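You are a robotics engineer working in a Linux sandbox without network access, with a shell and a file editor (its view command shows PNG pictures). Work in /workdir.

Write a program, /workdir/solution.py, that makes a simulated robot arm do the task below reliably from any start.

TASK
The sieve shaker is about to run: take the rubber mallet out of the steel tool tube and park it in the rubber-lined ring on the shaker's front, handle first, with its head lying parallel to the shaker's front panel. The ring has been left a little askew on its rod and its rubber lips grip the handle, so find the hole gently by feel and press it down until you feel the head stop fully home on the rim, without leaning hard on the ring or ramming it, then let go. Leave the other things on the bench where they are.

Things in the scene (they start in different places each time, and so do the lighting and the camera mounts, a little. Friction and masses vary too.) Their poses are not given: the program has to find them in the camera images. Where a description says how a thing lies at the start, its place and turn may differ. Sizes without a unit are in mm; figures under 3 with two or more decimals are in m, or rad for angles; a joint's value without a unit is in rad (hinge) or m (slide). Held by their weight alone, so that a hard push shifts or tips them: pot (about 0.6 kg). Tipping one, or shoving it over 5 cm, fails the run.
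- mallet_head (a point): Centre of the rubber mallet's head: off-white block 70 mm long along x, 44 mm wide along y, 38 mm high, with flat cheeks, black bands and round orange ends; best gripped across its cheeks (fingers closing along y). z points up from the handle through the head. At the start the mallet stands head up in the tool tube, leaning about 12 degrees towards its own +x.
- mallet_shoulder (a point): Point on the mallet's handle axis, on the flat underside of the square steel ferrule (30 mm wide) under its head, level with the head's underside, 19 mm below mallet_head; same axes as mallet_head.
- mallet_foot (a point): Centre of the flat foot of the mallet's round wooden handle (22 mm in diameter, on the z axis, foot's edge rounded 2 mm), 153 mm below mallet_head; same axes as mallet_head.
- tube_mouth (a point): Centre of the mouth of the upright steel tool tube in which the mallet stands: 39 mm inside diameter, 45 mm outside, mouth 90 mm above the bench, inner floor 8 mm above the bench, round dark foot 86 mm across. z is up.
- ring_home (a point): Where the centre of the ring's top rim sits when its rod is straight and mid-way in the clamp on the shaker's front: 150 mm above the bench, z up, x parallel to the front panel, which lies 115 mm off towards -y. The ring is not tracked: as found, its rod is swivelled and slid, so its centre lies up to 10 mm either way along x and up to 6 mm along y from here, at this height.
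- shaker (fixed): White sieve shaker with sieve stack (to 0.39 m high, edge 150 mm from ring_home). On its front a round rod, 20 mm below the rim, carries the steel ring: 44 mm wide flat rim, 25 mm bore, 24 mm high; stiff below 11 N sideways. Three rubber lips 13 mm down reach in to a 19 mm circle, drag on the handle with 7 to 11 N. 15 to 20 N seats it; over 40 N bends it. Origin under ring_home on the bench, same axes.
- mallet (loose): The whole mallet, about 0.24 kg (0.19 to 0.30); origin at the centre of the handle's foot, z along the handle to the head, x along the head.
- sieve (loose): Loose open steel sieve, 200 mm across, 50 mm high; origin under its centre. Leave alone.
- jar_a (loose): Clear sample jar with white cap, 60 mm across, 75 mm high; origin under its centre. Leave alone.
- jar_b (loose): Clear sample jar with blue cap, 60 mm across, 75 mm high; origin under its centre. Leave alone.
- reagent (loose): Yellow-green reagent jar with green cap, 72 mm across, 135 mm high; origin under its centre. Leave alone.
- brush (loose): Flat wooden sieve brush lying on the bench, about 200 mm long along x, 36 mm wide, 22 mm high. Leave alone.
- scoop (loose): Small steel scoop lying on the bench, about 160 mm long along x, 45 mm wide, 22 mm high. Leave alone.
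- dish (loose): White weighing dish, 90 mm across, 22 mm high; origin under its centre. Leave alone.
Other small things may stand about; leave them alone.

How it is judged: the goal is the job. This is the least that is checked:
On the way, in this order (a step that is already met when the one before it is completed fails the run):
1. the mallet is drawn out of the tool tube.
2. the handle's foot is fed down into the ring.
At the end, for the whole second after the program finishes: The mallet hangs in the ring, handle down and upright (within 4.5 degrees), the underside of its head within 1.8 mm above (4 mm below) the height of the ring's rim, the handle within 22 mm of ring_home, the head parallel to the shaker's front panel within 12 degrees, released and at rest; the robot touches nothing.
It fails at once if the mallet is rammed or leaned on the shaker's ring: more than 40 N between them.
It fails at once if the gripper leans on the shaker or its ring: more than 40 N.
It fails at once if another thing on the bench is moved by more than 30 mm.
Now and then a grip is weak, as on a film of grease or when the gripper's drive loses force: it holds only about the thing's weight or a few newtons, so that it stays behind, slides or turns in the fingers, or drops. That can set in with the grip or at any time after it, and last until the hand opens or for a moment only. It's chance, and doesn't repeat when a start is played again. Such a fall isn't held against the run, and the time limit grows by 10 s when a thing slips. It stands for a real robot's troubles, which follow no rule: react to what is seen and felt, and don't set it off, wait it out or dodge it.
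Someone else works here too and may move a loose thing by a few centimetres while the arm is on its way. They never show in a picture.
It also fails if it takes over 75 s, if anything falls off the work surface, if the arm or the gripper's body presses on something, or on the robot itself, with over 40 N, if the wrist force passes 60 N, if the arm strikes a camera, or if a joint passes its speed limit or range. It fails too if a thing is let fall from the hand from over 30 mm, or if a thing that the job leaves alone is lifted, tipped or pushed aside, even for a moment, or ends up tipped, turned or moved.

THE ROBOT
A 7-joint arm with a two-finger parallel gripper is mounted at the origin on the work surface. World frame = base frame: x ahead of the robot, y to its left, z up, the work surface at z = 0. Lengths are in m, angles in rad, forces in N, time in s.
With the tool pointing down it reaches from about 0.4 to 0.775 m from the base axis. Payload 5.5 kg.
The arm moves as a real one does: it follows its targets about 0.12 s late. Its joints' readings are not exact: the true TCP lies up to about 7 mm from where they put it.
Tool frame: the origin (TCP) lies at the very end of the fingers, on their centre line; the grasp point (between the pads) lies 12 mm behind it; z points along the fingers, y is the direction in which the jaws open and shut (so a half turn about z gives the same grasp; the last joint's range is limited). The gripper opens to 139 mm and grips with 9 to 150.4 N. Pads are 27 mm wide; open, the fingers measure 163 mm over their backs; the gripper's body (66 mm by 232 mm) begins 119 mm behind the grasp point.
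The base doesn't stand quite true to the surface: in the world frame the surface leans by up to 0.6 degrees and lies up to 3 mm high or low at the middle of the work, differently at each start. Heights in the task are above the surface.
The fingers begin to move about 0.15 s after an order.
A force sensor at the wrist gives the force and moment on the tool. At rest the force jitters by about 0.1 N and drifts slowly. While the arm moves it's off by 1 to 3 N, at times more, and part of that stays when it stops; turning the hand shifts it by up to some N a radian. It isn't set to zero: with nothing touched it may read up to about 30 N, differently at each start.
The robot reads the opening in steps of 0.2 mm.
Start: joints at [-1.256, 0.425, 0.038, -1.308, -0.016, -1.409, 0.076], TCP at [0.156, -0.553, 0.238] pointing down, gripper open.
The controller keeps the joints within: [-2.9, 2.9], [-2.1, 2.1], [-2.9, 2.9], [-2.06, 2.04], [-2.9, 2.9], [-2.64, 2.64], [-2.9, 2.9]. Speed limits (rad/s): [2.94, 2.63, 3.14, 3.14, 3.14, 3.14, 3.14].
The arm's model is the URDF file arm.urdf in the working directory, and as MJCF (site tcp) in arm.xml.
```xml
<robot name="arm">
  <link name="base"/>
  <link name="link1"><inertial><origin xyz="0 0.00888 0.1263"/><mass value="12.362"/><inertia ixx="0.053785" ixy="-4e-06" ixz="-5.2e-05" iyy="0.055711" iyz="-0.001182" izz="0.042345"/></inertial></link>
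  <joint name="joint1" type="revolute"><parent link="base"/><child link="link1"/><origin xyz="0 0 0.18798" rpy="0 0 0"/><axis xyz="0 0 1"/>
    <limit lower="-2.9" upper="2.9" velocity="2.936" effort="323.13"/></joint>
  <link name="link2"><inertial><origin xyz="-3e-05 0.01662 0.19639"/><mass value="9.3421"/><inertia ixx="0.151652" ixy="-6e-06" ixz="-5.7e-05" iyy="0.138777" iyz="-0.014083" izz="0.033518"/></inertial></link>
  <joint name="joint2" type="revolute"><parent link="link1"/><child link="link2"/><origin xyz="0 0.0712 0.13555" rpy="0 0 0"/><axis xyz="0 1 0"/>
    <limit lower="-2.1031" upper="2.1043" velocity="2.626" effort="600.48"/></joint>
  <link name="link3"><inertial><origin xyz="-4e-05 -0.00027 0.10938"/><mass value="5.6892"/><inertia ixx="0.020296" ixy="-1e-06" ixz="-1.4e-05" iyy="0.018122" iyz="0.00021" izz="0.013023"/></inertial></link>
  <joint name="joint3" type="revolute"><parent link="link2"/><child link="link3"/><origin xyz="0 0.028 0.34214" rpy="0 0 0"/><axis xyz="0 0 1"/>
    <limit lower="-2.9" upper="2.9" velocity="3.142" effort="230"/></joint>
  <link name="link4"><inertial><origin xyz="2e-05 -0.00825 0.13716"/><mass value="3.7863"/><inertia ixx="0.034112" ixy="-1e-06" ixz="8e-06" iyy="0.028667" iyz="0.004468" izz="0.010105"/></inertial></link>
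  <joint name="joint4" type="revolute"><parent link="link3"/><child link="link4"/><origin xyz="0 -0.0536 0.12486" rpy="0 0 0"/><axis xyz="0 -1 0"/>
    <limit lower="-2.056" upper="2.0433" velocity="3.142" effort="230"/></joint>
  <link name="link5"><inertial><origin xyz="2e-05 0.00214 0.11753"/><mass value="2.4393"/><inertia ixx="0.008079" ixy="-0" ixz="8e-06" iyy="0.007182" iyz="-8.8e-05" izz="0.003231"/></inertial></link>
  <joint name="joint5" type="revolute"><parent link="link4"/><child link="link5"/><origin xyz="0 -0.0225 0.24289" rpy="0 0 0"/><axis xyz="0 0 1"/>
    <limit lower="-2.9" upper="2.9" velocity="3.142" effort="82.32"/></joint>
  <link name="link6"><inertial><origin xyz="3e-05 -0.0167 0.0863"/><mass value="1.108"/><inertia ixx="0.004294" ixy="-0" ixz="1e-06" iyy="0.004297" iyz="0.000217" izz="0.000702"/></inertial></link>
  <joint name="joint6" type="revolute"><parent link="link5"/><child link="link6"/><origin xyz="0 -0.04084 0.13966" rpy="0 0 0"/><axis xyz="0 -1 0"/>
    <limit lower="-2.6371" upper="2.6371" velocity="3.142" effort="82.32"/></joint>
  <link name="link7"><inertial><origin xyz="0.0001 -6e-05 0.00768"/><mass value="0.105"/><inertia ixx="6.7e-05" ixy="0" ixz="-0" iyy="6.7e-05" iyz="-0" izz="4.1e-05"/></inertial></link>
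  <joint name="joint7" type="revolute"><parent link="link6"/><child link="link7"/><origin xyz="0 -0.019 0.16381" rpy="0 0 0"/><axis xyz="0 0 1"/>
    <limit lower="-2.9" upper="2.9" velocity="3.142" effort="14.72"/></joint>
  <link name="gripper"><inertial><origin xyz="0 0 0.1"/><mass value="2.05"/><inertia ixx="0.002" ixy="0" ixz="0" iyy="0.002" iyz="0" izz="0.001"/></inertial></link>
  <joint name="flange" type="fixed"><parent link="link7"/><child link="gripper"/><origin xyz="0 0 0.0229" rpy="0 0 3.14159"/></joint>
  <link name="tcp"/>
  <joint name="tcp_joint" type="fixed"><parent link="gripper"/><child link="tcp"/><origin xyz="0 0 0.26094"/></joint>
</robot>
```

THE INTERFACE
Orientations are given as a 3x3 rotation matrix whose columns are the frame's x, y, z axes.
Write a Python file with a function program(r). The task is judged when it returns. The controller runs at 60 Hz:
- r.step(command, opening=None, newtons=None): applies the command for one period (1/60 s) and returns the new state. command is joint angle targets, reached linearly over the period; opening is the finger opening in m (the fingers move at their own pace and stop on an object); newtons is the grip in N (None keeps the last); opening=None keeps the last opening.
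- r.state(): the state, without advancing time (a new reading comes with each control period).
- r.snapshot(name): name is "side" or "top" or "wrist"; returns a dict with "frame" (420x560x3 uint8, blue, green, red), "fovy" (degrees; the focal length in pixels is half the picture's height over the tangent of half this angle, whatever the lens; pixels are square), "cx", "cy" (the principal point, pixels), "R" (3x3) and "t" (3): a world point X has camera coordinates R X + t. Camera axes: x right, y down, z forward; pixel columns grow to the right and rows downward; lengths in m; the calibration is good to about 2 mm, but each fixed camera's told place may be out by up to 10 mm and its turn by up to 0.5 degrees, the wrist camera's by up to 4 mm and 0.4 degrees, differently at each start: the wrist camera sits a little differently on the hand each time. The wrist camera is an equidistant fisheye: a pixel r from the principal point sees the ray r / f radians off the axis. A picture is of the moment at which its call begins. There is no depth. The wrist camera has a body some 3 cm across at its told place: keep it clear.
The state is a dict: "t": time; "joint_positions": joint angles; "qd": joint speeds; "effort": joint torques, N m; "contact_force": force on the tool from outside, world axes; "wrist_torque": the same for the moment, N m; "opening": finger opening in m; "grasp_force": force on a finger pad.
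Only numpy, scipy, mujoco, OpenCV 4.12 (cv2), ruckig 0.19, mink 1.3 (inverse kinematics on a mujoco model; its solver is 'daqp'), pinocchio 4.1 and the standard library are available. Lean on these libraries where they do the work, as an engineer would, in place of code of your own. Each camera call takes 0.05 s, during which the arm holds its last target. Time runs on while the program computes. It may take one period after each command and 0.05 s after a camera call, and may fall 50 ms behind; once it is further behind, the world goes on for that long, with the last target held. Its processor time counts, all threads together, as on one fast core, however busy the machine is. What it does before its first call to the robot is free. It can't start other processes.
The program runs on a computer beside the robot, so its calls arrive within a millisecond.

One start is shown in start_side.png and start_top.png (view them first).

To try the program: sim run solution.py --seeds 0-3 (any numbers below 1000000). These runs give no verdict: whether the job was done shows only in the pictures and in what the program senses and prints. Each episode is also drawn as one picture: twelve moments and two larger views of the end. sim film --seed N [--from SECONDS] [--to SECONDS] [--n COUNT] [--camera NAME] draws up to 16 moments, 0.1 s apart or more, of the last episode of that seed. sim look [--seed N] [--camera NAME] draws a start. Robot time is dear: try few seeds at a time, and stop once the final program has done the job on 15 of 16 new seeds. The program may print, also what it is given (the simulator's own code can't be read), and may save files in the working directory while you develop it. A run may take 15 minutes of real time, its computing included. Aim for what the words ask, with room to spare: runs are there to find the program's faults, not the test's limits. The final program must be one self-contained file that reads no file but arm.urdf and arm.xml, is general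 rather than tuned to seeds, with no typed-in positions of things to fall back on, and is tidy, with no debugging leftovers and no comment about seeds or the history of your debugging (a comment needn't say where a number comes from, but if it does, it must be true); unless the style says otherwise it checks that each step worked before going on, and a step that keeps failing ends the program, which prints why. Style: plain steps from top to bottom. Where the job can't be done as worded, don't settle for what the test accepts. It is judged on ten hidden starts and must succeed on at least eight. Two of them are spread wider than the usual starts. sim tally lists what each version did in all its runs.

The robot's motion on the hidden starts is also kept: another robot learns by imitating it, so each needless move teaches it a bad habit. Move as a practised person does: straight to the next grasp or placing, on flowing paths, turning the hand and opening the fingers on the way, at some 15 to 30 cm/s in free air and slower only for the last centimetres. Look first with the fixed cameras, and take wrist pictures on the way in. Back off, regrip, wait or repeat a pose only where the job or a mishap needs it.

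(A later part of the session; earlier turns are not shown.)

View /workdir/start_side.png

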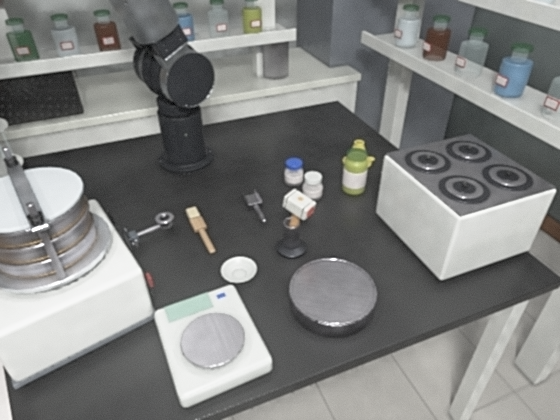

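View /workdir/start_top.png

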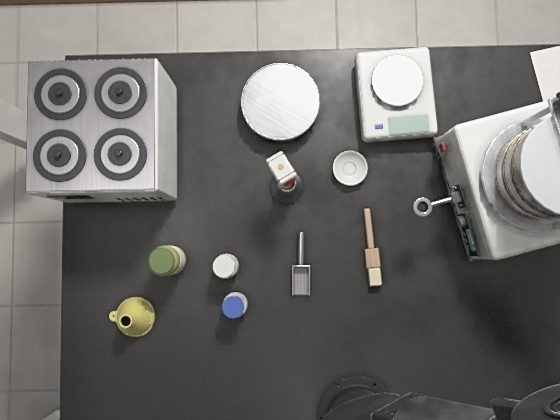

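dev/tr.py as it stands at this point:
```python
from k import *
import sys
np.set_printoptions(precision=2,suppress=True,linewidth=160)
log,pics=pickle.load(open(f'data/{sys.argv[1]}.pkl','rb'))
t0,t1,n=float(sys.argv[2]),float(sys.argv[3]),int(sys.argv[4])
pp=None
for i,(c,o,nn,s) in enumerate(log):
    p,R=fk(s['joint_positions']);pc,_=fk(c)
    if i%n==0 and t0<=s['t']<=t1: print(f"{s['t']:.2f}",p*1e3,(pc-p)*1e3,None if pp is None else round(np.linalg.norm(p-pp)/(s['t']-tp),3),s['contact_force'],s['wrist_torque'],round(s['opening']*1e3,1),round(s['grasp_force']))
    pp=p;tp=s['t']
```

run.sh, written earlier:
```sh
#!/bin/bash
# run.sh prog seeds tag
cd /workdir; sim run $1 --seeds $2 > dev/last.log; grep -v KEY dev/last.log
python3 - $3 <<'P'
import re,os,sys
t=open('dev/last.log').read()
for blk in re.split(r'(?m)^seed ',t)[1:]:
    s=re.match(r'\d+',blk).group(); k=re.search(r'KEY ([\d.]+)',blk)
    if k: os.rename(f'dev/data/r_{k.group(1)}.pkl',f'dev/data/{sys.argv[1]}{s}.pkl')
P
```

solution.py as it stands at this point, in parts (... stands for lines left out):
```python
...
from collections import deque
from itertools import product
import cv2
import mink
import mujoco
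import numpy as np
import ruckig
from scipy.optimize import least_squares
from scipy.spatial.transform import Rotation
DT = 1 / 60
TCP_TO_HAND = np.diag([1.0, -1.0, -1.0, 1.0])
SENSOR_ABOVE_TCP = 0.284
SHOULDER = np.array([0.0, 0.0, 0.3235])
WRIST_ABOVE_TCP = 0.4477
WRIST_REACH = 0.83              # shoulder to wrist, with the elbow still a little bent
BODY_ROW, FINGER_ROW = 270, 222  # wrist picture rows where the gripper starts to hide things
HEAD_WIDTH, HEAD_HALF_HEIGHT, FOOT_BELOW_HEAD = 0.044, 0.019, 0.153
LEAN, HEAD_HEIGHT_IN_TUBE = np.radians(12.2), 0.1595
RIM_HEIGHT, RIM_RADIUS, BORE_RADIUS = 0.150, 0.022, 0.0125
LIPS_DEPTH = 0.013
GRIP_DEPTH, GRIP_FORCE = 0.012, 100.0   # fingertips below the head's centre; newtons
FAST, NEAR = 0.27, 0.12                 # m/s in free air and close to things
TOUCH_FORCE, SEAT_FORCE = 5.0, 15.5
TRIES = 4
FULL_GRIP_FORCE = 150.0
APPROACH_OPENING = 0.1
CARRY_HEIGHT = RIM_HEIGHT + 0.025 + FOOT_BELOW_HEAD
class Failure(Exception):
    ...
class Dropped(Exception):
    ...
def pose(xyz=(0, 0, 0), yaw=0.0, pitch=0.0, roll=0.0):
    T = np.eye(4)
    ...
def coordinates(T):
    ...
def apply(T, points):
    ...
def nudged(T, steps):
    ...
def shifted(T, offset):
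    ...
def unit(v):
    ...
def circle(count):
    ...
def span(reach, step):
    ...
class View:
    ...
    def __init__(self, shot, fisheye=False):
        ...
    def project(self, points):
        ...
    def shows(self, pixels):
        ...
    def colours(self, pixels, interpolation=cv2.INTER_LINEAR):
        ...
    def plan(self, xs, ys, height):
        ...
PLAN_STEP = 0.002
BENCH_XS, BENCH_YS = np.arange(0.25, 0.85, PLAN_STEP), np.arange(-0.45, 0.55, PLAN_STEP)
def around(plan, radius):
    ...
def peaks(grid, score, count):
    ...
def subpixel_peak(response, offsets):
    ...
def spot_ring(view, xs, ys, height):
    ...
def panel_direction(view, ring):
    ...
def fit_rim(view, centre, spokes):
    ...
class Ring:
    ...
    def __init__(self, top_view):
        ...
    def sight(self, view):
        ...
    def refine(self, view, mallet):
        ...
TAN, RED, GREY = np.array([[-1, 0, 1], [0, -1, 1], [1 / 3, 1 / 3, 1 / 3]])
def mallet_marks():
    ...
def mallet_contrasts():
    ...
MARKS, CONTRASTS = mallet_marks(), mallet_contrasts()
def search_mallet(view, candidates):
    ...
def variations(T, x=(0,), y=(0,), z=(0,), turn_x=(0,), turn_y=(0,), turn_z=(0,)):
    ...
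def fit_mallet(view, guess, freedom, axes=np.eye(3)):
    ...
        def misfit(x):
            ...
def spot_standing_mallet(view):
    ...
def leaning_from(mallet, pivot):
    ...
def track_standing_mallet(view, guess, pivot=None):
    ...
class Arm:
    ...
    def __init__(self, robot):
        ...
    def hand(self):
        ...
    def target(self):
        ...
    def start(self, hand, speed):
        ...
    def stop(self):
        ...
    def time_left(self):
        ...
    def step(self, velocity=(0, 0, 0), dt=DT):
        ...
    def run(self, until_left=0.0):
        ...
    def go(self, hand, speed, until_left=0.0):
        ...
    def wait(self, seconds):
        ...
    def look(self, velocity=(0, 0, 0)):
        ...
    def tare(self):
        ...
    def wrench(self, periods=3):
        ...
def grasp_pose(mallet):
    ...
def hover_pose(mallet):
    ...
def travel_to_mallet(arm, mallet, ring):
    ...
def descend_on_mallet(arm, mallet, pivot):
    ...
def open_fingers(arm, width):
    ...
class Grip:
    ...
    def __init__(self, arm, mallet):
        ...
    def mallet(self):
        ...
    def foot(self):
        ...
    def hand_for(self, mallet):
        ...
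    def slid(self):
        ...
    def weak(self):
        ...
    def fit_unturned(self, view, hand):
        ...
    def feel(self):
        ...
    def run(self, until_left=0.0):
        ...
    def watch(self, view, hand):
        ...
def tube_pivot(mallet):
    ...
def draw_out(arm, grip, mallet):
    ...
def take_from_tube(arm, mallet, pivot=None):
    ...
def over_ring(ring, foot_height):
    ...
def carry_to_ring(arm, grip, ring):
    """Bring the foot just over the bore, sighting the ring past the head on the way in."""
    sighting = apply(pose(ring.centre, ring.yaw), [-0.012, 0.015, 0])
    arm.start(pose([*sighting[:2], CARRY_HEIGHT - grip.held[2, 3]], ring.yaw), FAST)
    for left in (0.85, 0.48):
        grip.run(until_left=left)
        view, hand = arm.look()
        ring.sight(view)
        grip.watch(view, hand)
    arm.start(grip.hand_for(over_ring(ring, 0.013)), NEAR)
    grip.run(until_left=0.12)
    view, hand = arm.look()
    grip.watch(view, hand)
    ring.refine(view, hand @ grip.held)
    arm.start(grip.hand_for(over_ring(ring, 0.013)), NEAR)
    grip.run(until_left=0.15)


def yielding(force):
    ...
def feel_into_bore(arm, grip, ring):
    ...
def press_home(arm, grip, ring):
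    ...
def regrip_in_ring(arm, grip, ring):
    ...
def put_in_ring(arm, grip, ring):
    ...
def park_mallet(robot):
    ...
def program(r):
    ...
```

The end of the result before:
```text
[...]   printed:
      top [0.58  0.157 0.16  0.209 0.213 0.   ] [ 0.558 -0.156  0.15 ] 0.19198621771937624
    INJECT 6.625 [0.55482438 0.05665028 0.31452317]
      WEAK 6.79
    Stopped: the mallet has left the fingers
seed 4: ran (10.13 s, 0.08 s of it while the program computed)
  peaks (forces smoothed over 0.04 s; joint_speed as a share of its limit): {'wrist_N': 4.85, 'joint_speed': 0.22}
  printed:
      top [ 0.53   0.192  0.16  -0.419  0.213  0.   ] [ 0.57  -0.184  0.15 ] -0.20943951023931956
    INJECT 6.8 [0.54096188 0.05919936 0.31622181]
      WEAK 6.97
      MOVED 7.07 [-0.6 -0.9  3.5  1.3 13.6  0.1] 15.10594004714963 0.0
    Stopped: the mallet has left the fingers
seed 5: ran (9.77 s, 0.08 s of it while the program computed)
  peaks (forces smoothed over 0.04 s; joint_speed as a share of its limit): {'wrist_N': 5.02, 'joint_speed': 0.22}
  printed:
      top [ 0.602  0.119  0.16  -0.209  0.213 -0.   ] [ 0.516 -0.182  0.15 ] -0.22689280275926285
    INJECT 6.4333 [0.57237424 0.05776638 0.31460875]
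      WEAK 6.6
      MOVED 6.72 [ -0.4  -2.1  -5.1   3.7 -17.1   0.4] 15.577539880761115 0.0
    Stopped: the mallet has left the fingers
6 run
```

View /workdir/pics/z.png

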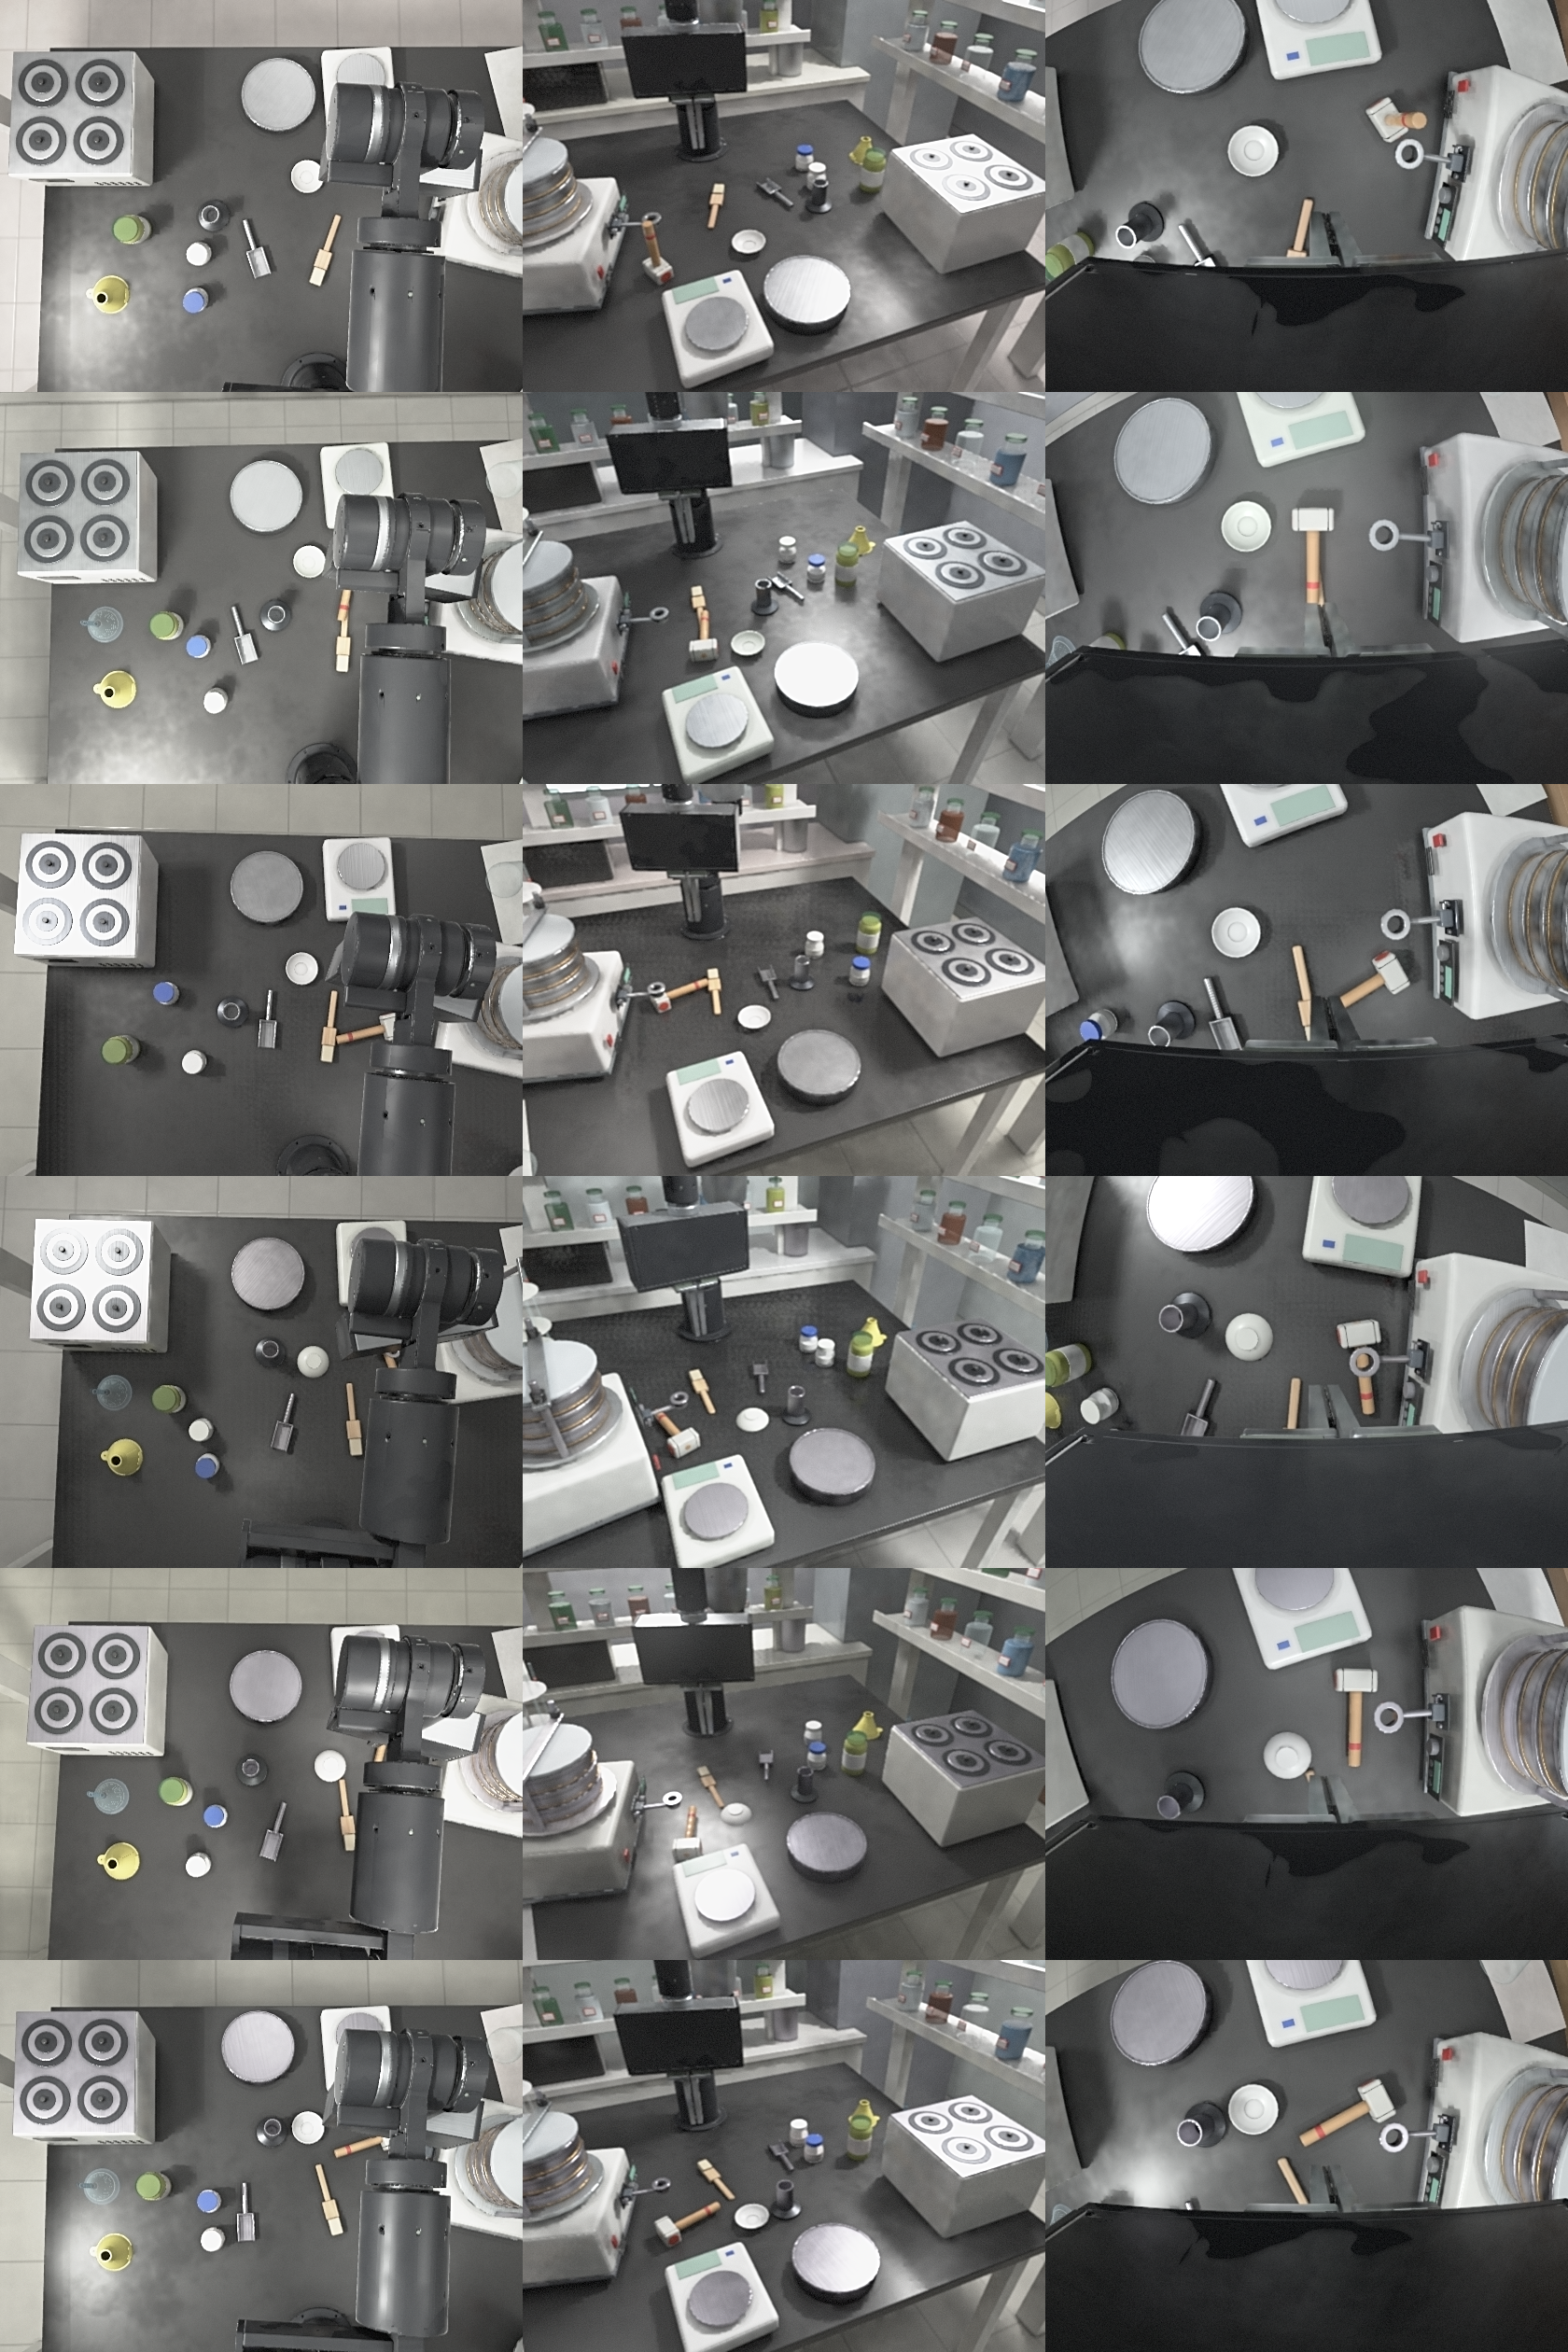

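```bash
cd /workdir; F='grep -v -e drawn -e track -e mallet.\[ -e top.\['
cat > dev/inject.json <<'E'
{"patch":[["    ring.refine(view, hand @ grip.held)\n","    ring.refine(view, hand @ grip.held)\n    a_=ring.yaw*1000; off=0.005*np.array([np.cos(a_),np.sin(a_),0]); print('OFF',off*1e3); ring.centre=ring.centre+off\n"]]}
E
dev/run.sh dev/w.py 17-20 f | $F
echo '{"drop":"p[2]<0.286 and p[1]<-0.08","dur":0.45}' > dev/inject.json; dev/run.sh dev/w.py 21-22 g | $F
echo '{"drop":"True","dur":0.6}' > dev/inject.json; dev/run.sh dev/w.py 23 h | $F
```

```text
seed 17: ran (15.24 s, 0.11 s of it while the program computed)
  peaks (forces smoothed over 0.04 s; joint_speed as a share of its limit): {'wrist_N': 20.29, 'joint_speed': 0.23}
  printed:
      rim [ 580.6 -230.4  150. ] 21.9 40 40
      rim [ 578.6 -224.9  152.6] 21.6 40 40
      rim [ 579.  -225.8  152.6] 21.2 40 40
      rim [ 577.9 -226.3  152.6] 22.0 30 30
    OFF [ 0.86824089 -4.92403877  0.        ]
      touch 8.82 0.1 [-0.11  1.7   2.59  0.46 -0.03 -0.  ]
      in 10.38 0.78 [  0.7   5.6 -17.1] [-2.8 -2.3 11.4]
      seated 12.72 -1.8 [ 0.5  7.5 18.6  1.8 -0.  -0.1] 7.386566112024015 0.0
seed 18: ran (14.64 s, 0.16 s of it while the program computed)
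  peaks (forces smoothed over 0.04 s; joint_speed as a share of its limit): {'wrist_N': 18.68, 'joint_speed': 0.22}
  printed:
      rim [ 531.5 -164.8  150. ] 22.2 39 40
      rim [ 528.  -166.5  154.7] 22.1 39 40
      rim [ 529.  -166.9  154.7] 21.9 40 40
      rim [ 528.2 -165.8  154.7] 22.0 29 30
    OFF [-2.5        -4.33012702  0.        ]
      touch 7.99 -0.6 [ 0.09  0.66  2.55  0.33 -0.04  0.  ]
      in 9.89 1.18 [  0.5   3.7 -17.3] [-0.6  0.4 11.3]
      seated 12.12 -1.4 [ 0.5  3.2 18.   0.7 -0.  -0. ] 10.78287492096428 0.0
seed 19: ran (16.71 s, 0.16 s of it while the program computed)
  peaks (forces smoothed over 0.04 s; joint_speed as a share of its limit): {'wrist_N': 22.07, 'joint_speed': 0.21}
  printed:
      rim [ 546.3 -186.   150. ] 22.4 33 40
      rim [ 541.1 -186.8  148.5] 22.2 25 40
      rim [ 541.7 -189.6  148.5] 22.1 36 40
      rim [ 542.1 -188.   148.5] 22.0 26 29
    OFF [ 3.83022222 -3.21393805  0.        ]
      touch 8.84 -0.7 [-0.4   1.08  3.43  0.57  0.14 -0.  ]
      in 11.94 2.13 [ -7.4   5.7 -17.4] [-0.1 -1.1 -1.5]
      seated 14.19 -1.1 [-0.6  3.4 19.1  0.3  0.1 -0.1] 8.20676568968043 0.0
seed 20: stopped at 5.86 s: the force at the wrist passed 60 N (5.86 s, 0.14 s of it while the program computed)
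  peaks (forces smoothed over 0.04 s; joint_speed as a share of its limit): {'wrist_N': 68.35, 'joint_speed': 0.22}
  printed:
      rim [ 516.6 -183.2  150. ] 22.0 40 40
      WEAK 5.26
      MOVED 5.51 [ 1.8 -0.3  7.1 -0.6 -6.7 -0.2] 16.675593848834822 8.185078650712967
4 run
seed 21: ran (12.32 s, 0.12 s of it while the program computed)
  peaks (forces smoothed over 0.04 s; joint_speed as a share of its limit): {'wrist_N': 5.18, 'joint_speed': 0.28}
  printed:
      rim [ 582.8 -169.5  150. ] 21.7 40 40
      rim [ 579.5 -168.9  151.2] 21.7 40 40
      rim [ 580.  -168.7  151.2] 21.8 40 40
      rim [ 579.6 -168.3  151.2] 22.0 30 30
    INJECT 10.0667 [ 0.5800416  -0.16748134  0.28564253]
      WEAK 10.23
      touch 10.25 10.1 [-0.37 -0.61  2.65  0.02  0.04 -0.01]
      in 10.57 0.25 [ -0.9  -0.9 -17.2] [-0.2 -0.2  2.4]
    Stopped: the mallet has left the fingers
seed 22: ran (22.25 s, 0.1 s of it while the program computed)
  peaks (forces smoothed over 0.04 s; joint_speed as a share of its limit): {'wrist_N': 41.95, 'joint_speed': 0.27}
  printed:
      rim [ 530.8 -212.4  150. ] 21.8 40 40
      rim [ 531.4 -210.5  147.3] 21.8 40 40
      rim [ 531.2 -211.2  147.3] 21.9 40 40
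      rim [ 530.4 -211.5  147.3] 22.0 30 30
    INJECT 9.6833 [ 0.53081975 -0.21051672  0.28570548]
      WEAK 9.85
      touch 9.88 6.5 [-0.58 -0.02  2.69 -0.01  0.06 -0.01]
      in 10.53 0.45 [ -0.7  -0.3 -17.2] [-0.5  1.1 10.3]
      MOVED 10.83 False 9.345363511286916 149.5115870706195
      MOVED 11.13 False 9.079558128842875 149.47125651485408
      MOVED 11.43 False 9.521691186127034 149.57890440120082
      MOVED 11.73 False 9.319612002029332 149.50123516697204
      MOVED 12.03 False 9.114552776426102 149.48053369449894
      MOVED 12.33 False 9.2473020172284 149.57268667993048
      MOVED 12.63 False 9.212623706669536 149.46011619153978
      MOVED 12.93 False 9.21068829995482 149.45117487122246
      MOVED 13.23 False 9.05773783280844 149.57142999733378
      MOVED 13.53 False 9.367718031425788 149.4849390905256
      MOVED 13.83 False 9.06289360376898 149.45193504582562
      MOVED 14.13 False 9.3927739552412 149.56936485248207
      MOVED 14.43 False 9.36224447431899 149.47245179071615
      MOVED 14.73 False 9.166225535114817 149.44902364795882
      MOVED 15.03 False 9.289700492026867 149.57793850405892
      MOVED 15.33 False 9.345572391884248 149.48882288186724
      MOVED 15.63 False 9.081042852010373 149.44768816202526
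      MOVED 15.93 False 9.293182117289252 149.56816557715683
      MOVED 16.23 False 9.310244384788465 149.47076866090356
      MOVED 16.53 False 9.146080539346064 149.44968096196317
      MOVED 16.83 False 9.245539418566956 149.5684929299705
      MOVED 17.13 False 9.359266284189346 149.49821490898103
      MOVED 17.43 False 8.996993015615645 149.44777357115015
      MOVED 17.73 False 9.26880187812484 149.57468654785316
      MOVED 18.03 False 9.238399334874114 149.47136417411457
      MOVED 18.33 False 9.10947821329446 149.43022039689822
      MOVED 18.63 False 9.302356637995608 149.56476339771626
      MOVED 18.93 False 9.295370462995834 149.51107730205345
      MOVED 19.23 False 9.095488964768823 149.44548624486316
      MOVED 19.53 False 9.364730320860252 149.56028480993382
      MOVED 19.83 False 9.325714544251309 149.3982857019705
      MOVED 20.13 False 9.121901711630558 149.43345163279446
      MOVED 20.43 False 9.201196348472811 149.59204114925456
      MOVED 20.73 False 9.252173216845904 149.53788787216126
    Stopped: the handle jams in the ring
2 run
seed 23: stopped at 5.69 s: the force at the wrist passed 60 N (5.69 s, 0.11 s of it while the program computed)
  peaks (forces smoothed over 0.04 s; joint_speed as a share of its limit): {'wrist_N': 73.0, 'joint_speed': 0.22}
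  printed:
      rim [ 570.3 -163.9  150. ] 22.0 40 40
    INJECT 4.8583 [0.47604394 0.18107055 0.1554166 ]
      WEAK 5.03
      MOVED 5.33 [ 1.5 -1.3  6.  -0.9 -7.5 -0.2] 17.719973294779965 0.0
1 run
```

```bash
cd /workdir/dev; ls data | grep -v "^s"|tr '\n' ' '; python3 tr.py g21 9.9 12.4 6; echo; python3 tr.py g22 9.6 12 8; echo; python3 tr.py f19 8.7 12.2 6; cd ..; sim film --seed 20 --from 4.9 --to 5.86 --n 8 --camera wrist; sim film --seed 22 --from 9.6 --to 11.5 --n 12 --camera wrist;  sim film --seed 21 --from 10 --to 12.2 --n 12 --camera side
```

```text
a3.pkl a4.pkl a5.pkl b3.pkl b4.pkl b5.pkl c5.pkl c6.pkl c7.pkl c8.pkl d10.pkl d11.pkl d12.pkl d13.pkl d14.pkl d15.pkl d16.pkl d9.pkl e0.pkl e1.pkl e2.pkl e3.pkl e4.pkl e5.pkl f17.pkl f18.pkl f19.pkl g21.pkl g22.pkl 9.93 [ 580.09 -167.36  288.48] [-0.09 -0.27 -2.32] 0.02 [-3.78  3.14 -3.4 ] [-0.06 -0.12  0.02] 43.2 100
10.03 [ 580.07 -167.43  286.36] [-0.07 -0.2  -2.35] 0.022 [-4.13  3.55 -2.98] [-0.06 -0.12  0.03] 43.2 100
10.13 [ 580.02 -167.54  284.23] [-0.02 -0.09 -2.31] 0.021 [-4.53  3.07 -2.74] [-0.06 -0.12  0.03] 43.2 100
10.23 [ 580.06 -167.62  282.22] [-0.07 -0.02 -2.5 ] 0.02 [-4.18  3.14  0.05] [-0.1  -0.1   0.02] 44.2 0
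10.33 [ 580.12 -167.68  280.14] [-0.42 -0.34 -2.61] 0.022 [-4.17  3.53  0.01] [-0.06 -0.13  0.03] 46.7 0
10.43 [ 579.8  -167.95  277.77] [-0.59 -0.5  -2.44] 0.025 [-4.01  3.75 -0.51] [-0.04 -0.14  0.03] 46.9 0
10.53 [ 579.29 -168.4   275.49] [-0.5  -0.45 -2.37] 0.023 [-4.15  3.16 -0.29] [-0.06 -0.12  0.03] 46.9 0
10.63 [ 578.84 -168.84  273.38] [-0.18 -0.15 -2.66] 0.022 [-4.19  3.56 -0.01] [-0.04 -0.09  0.03] 46.9 0
10.73 [ 578.63 -169.04  271.1 ] [ 0.04  0.05 -2.88] 0.024 [-4.53  3.76 -0.01] [-0.02 -0.08  0.03] 37.0 0

9.68 [ 530.82 -210.52  285.71] [ 0.03  0.08 -2.85] 0.019 [  0.04  -5.4  -10.81] [-0.4   0.31 -0.13] 43.2 100
9.82 [ 530.82 -210.52  282.98] [ 0.02  0.08 -2.67] 0.022 [ -0.3   -6.01 -10.5 ] [-0.43  0.32 -0.12] 43.2 100
9.95 [ 530.88 -210.54  280.5 ] [-0.26  0.14 -0.15] 0.011 [ 0.45 -5.44 -9.35] [-0.32  0.15 -0.13] 46.7 0
10.08 [ 530.76 -210.46  279.75] [-0.68 -0.1  -1.58] 0.014 [ 0.78 -5.38 -8.11] [-0.37  0.17 -0.13] 46.9 0
10.22 [ 530.1  -210.65  277.22] [ 0.22  0.05 -1.92] 0.02 [ 0.07 -5.06 -8.23] [-0.36  0.2  -0.14] 46.9 0
10.35 [ 530.09 -210.74  274.93] [ 0.37  0.44 -2.57] 0.016 [-1.02 -4.82 -7.13] [-0.1   0.37 -0.16] 42.8 149
10.48 [ 530.23 -210.79  272.18] [-0.72  0.22 -2.74] 0.025 [-0.09 -4.48 -2.04] [ 0.09  0.31 -0.14] 42.8 149
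10.62 [ 530.   -210.71  268.89] [-0.84  0.09 -2.64] 0.026 [ 1.1  -5.52 -1.81] [-0.17 -0.33 -0.15] 42.8 149
10.75 [ 530.15 -210.55  265.42] [-0.87  0.03 -5.5 ] 0.029 [ 1.86 -2.83  2.07] [ 0.67 -0.33 -0.24] 42.8 149
10.93 [ 530.54 -210.49  258.19] [-1.13  0.69 -3.02] 0.03 [ 0.79  1.33 25.18] [ 2.08  0.42 -0.45] 42.8 149
11.07 [ 530.71 -210.31  257.64] [-1.28  1.55  0.39] 0.005 [ 0.37 -0.7  27.26] [ 1.04  0.61 -0.39] 42.8 149
11.25 [ 530.93 -210.02  259.46] [-1.52  1.72  1.42] 0.013 [ 0.9  -4.77 18.92] [-0.3   0.34 -0.2 ] 42.8 150
11.43 [ 530.75 -210.    262.12] [-1.33  1.7   2.05] 0.015 [ 1.95 -7.08  7.85] [-1.01 -0.13  0.01] 42.8 150
11.57 [ 530.67 -210.01  263.59] [-1.13  1.54 -0.02] 0.007 [ 2.1  -7.94  2.65] [-1.26 -0.24  0.02] 42.8 150
11.75 [ 530.73 -209.98  261.6 ] [-0.99  1.17 -6.39] 0.029 [ 1.39 -4.99 10.97] [-0.36  0.17 -0.18] 42.8 149
11.88 [ 530.81 -209.98  257.88] [-1.05  1.33 -2.15] 0.014 [ 0.73 -2.46 25.03] [ 0.49  0.54 -0.38] 42.8 149

8.72 [ 547.19 -192.88  289.67] [-0.03 -0.02 -2.36] 0.021 [-3.94 -5.36  2.84] [0.06 0.04 0.09] 43.2 100
8.82 [ 547.16 -192.86  287.58] [-0.   -0.04 -2.34] 0.019 [-3.95 -4.38  6.88] [0.64 0.15 0.09] 43.2 100
8.93 [ 547.14 -192.68  286.32] [-0.08 -0.24  0.71] 0.001 [-4.44 -2.91 12.1 ] [0.92 0.3  0.09] 43.2 100
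9.03 [ 547.27 -192.71  286.43] [-0.44  0.18  1.59] 0.005 [-4.62 -2.7  11.94] [1.07 0.4  0.09] 43.2 100
9.12 [ 547.19 -192.72  286.86] [-0.74  0.68  2.13] 0.005 [-4.04 -4.23  9.83] [0.55 0.16 0.09] 43.2 100
9.22 [ 546.86 -192.67  287.51] [-0.9   1.    1.75] 0.009 [-2.84 -6.23  6.56] [-0.32 -0.25  0.09] 43.2 100
9.32 [ 546.51 -192.54  288.39] [-0.88  1.13 -0.26] 0.009 [-3.56 -5.23  3.83] [ 0.   -0.06  0.1 ] 43.2 100
9.43 [ 545.33 -191.96  288.08] [ 0.28  0.57 -1.91] 0.018 [-3.45 -5.36  4.34] [-0.04 -0.07  0.09] 43.2 100
9.53 [ 545.35 -191.66  286.67] [ 0.02  0.62 -1.6 ] 0.016 [-3.39 -4.68  9.94] [0.18 0.03 0.1 ] 43.2 100
9.62 [ 545.34 -191.26  285.71] [-0.01  0.93  0.13] 0.005 [-3.27 -6.41 12.87] [-0.44 -0.02  0.08] 43.2 100
9.72 [ 545.44 -191.03  286.15] [-0.12  1.36  0.69] 0.006 [-3.45 -7.63 11.76] [-1.02  0.01  0.09] 43.2 100
9.82 [ 545.58 -190.73  286.6 ] [-0.3   1.55  1.12] 0.007 [-3.52 -8.63  9.23] [-1.39  0.03  0.08] 43.2 100
9.93 [ 545.29 -190.05  287.21] [-0.15  1.33  0.63] 0.009 [-2.92 -7.49  6.97] [-0.78 -0.11  0.09] 43.2 100
10.03 [ 545.22 -189.33  287.49] [-0.03  1.08 -0.4 ] 0.009 [-3.32 -6.91  5.83] [-0.57  0.    0.08] 43.2 100
10.12 [ 545.17 -188.53  287.39] [ 0.08  0.57 -1.43] 0.011 [-3.25 -7.1   6.26] [-0.58 -0.13  0.08] 43.2 100
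10.22 [ 545.09 -188.15  286.48] [-0.07  0.35 -1.14] 0.01 [-3.28 -7.54  8.86] [-0.79 -0.12  0.08] 43.2 100
10.32 [ 544.99 -188.    285.78] [-0.64  0.17 -0.05] 0.005 [-2.91 -7.69 10.92] [-0.88 -0.21  0.09] 43.2 100
10.43 [ 544.67 -187.93  286.09] [-0.98 -0.14  0.54] 0.007 [-2.38 -8.76  9.55] [-1.34 -0.42  0.08] 43.2 100
10.53 [ 544.59 -187.87  286.81] [-1.49 -0.68  0.1 ] 0.006 [-3.15 -7.25  7.58] [-0.82 -0.25  0.08] 43.2 100
10.62 [ 544.09 -187.76  286.92] [-1.65 -0.93 -0.48] 0.009 [-2.41 -6.78  7.14] [-0.54 -0.5   0.09] 43.2 100
10.72 [ 542.86 -187.73  286.49] [-0.99 -0.83 -0.48] 0.015 [-0.72 -6.34  7.77] [-0.34 -1.12  0.08] 43.2 100
10.82 [ 542.17 -187.76  286.14] [-0.72 -0.51 -0.21] 0.004 [-0.68 -5.5   8.75] [-0.02 -1.28  0.09] 43.2 100
10.93 [ 541.83 -187.72  286.13] [-0.71 -0.15 -0.04] 0.003 [ 0.05 -5.95  9.03] [-0.08 -1.34  0.09] 43.2 100
11.03 [ 541.14 -187.57  286.09] [-0.35  0.07  0.06] 0.01 [-3.45 -6.12  6.96] [-0.09 -0.1   0.09] 43.2 100
11.12 [ 539.98 -187.21  285.43] [ 0.58 -0.18 -0.85] 0.014 [-3.29 -5.11  3.1 ] [0.04 0.01 0.09] 43.2 100
11.22 [ 539.82 -187.17  284.23] [ 0.74 -0.22 -1.75] 0.017 [-3.36 -5.7   3.54] [-0.03  0.03  0.09] 43.2 100
11.32 [ 540.03 -187.22  282.41] [ 0.53 -0.17 -1.97] 0.019 [-3.09 -4.83  3.18] [0.06 0.04 0.09] 43.2 100
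11.43 [ 540.22 -187.28  280.57] [ 0.34 -0.11 -2.31] 0.019 [-3.38 -5.4   2.99] [0.05 0.04 0.09] 43.2 100
11.53 [ 540.34 -187.42  278.64] [ 0.22  0.03 -2.58] 0.02 [-3.75 -5.26  3.1 ] [0.05 0.04 0.09] 43.2 100
11.62 [ 540.42 -187.52  276.71] [ 0.1   0.14 -2.85] 0.019 [-3.71 -4.93  5.09] [0.2  0.12 0.1 ] 43.2 100
11.72 [ 540.46 -187.63  274.77] [-0.37  0.47 -3.11] 0.021 [-3.96 -5.1   8.06] [0.16 0.21 0.09] 43.2 100
11.82 [ 540.25 -187.52  272.4 ] [-0.63  0.84 -2.94] 0.026 [-3.82 -5.81 11.2 ] [-0.01  0.23  0.09] 43.2 100
11.93 [ 539.86 -187.17  269.7 ] [-0.36  0.64 -2.43] 0.031 [-3.56 -6.49  1.43] [-0.42  0.05  0.1 ] 43.2 100
12.03 [ 539.47 -186.88  267.15] [ 0.02  0.3  -2.33] 0.021 [-3.19 -6.94  3.31] [-0.64 -0.14  0.09] 43.2 100
12.12 [ 539.56 -186.88  265.24] [-0.07  0.27 -2.93] 0.019 [-3.77 -6.    8.3 ] [-0.34  0.06  0.09] 43.2 100
picture: /workdir/pics/part_0_20.png
picture: /workdir/pics/part_1_22.png
picture: /workdir/pics/part_2_21.png
```

View /workdir/pics/part_0_20.png

View /workdir/pics/part_1_22.png

View /workdir/pics/part_2_21.png

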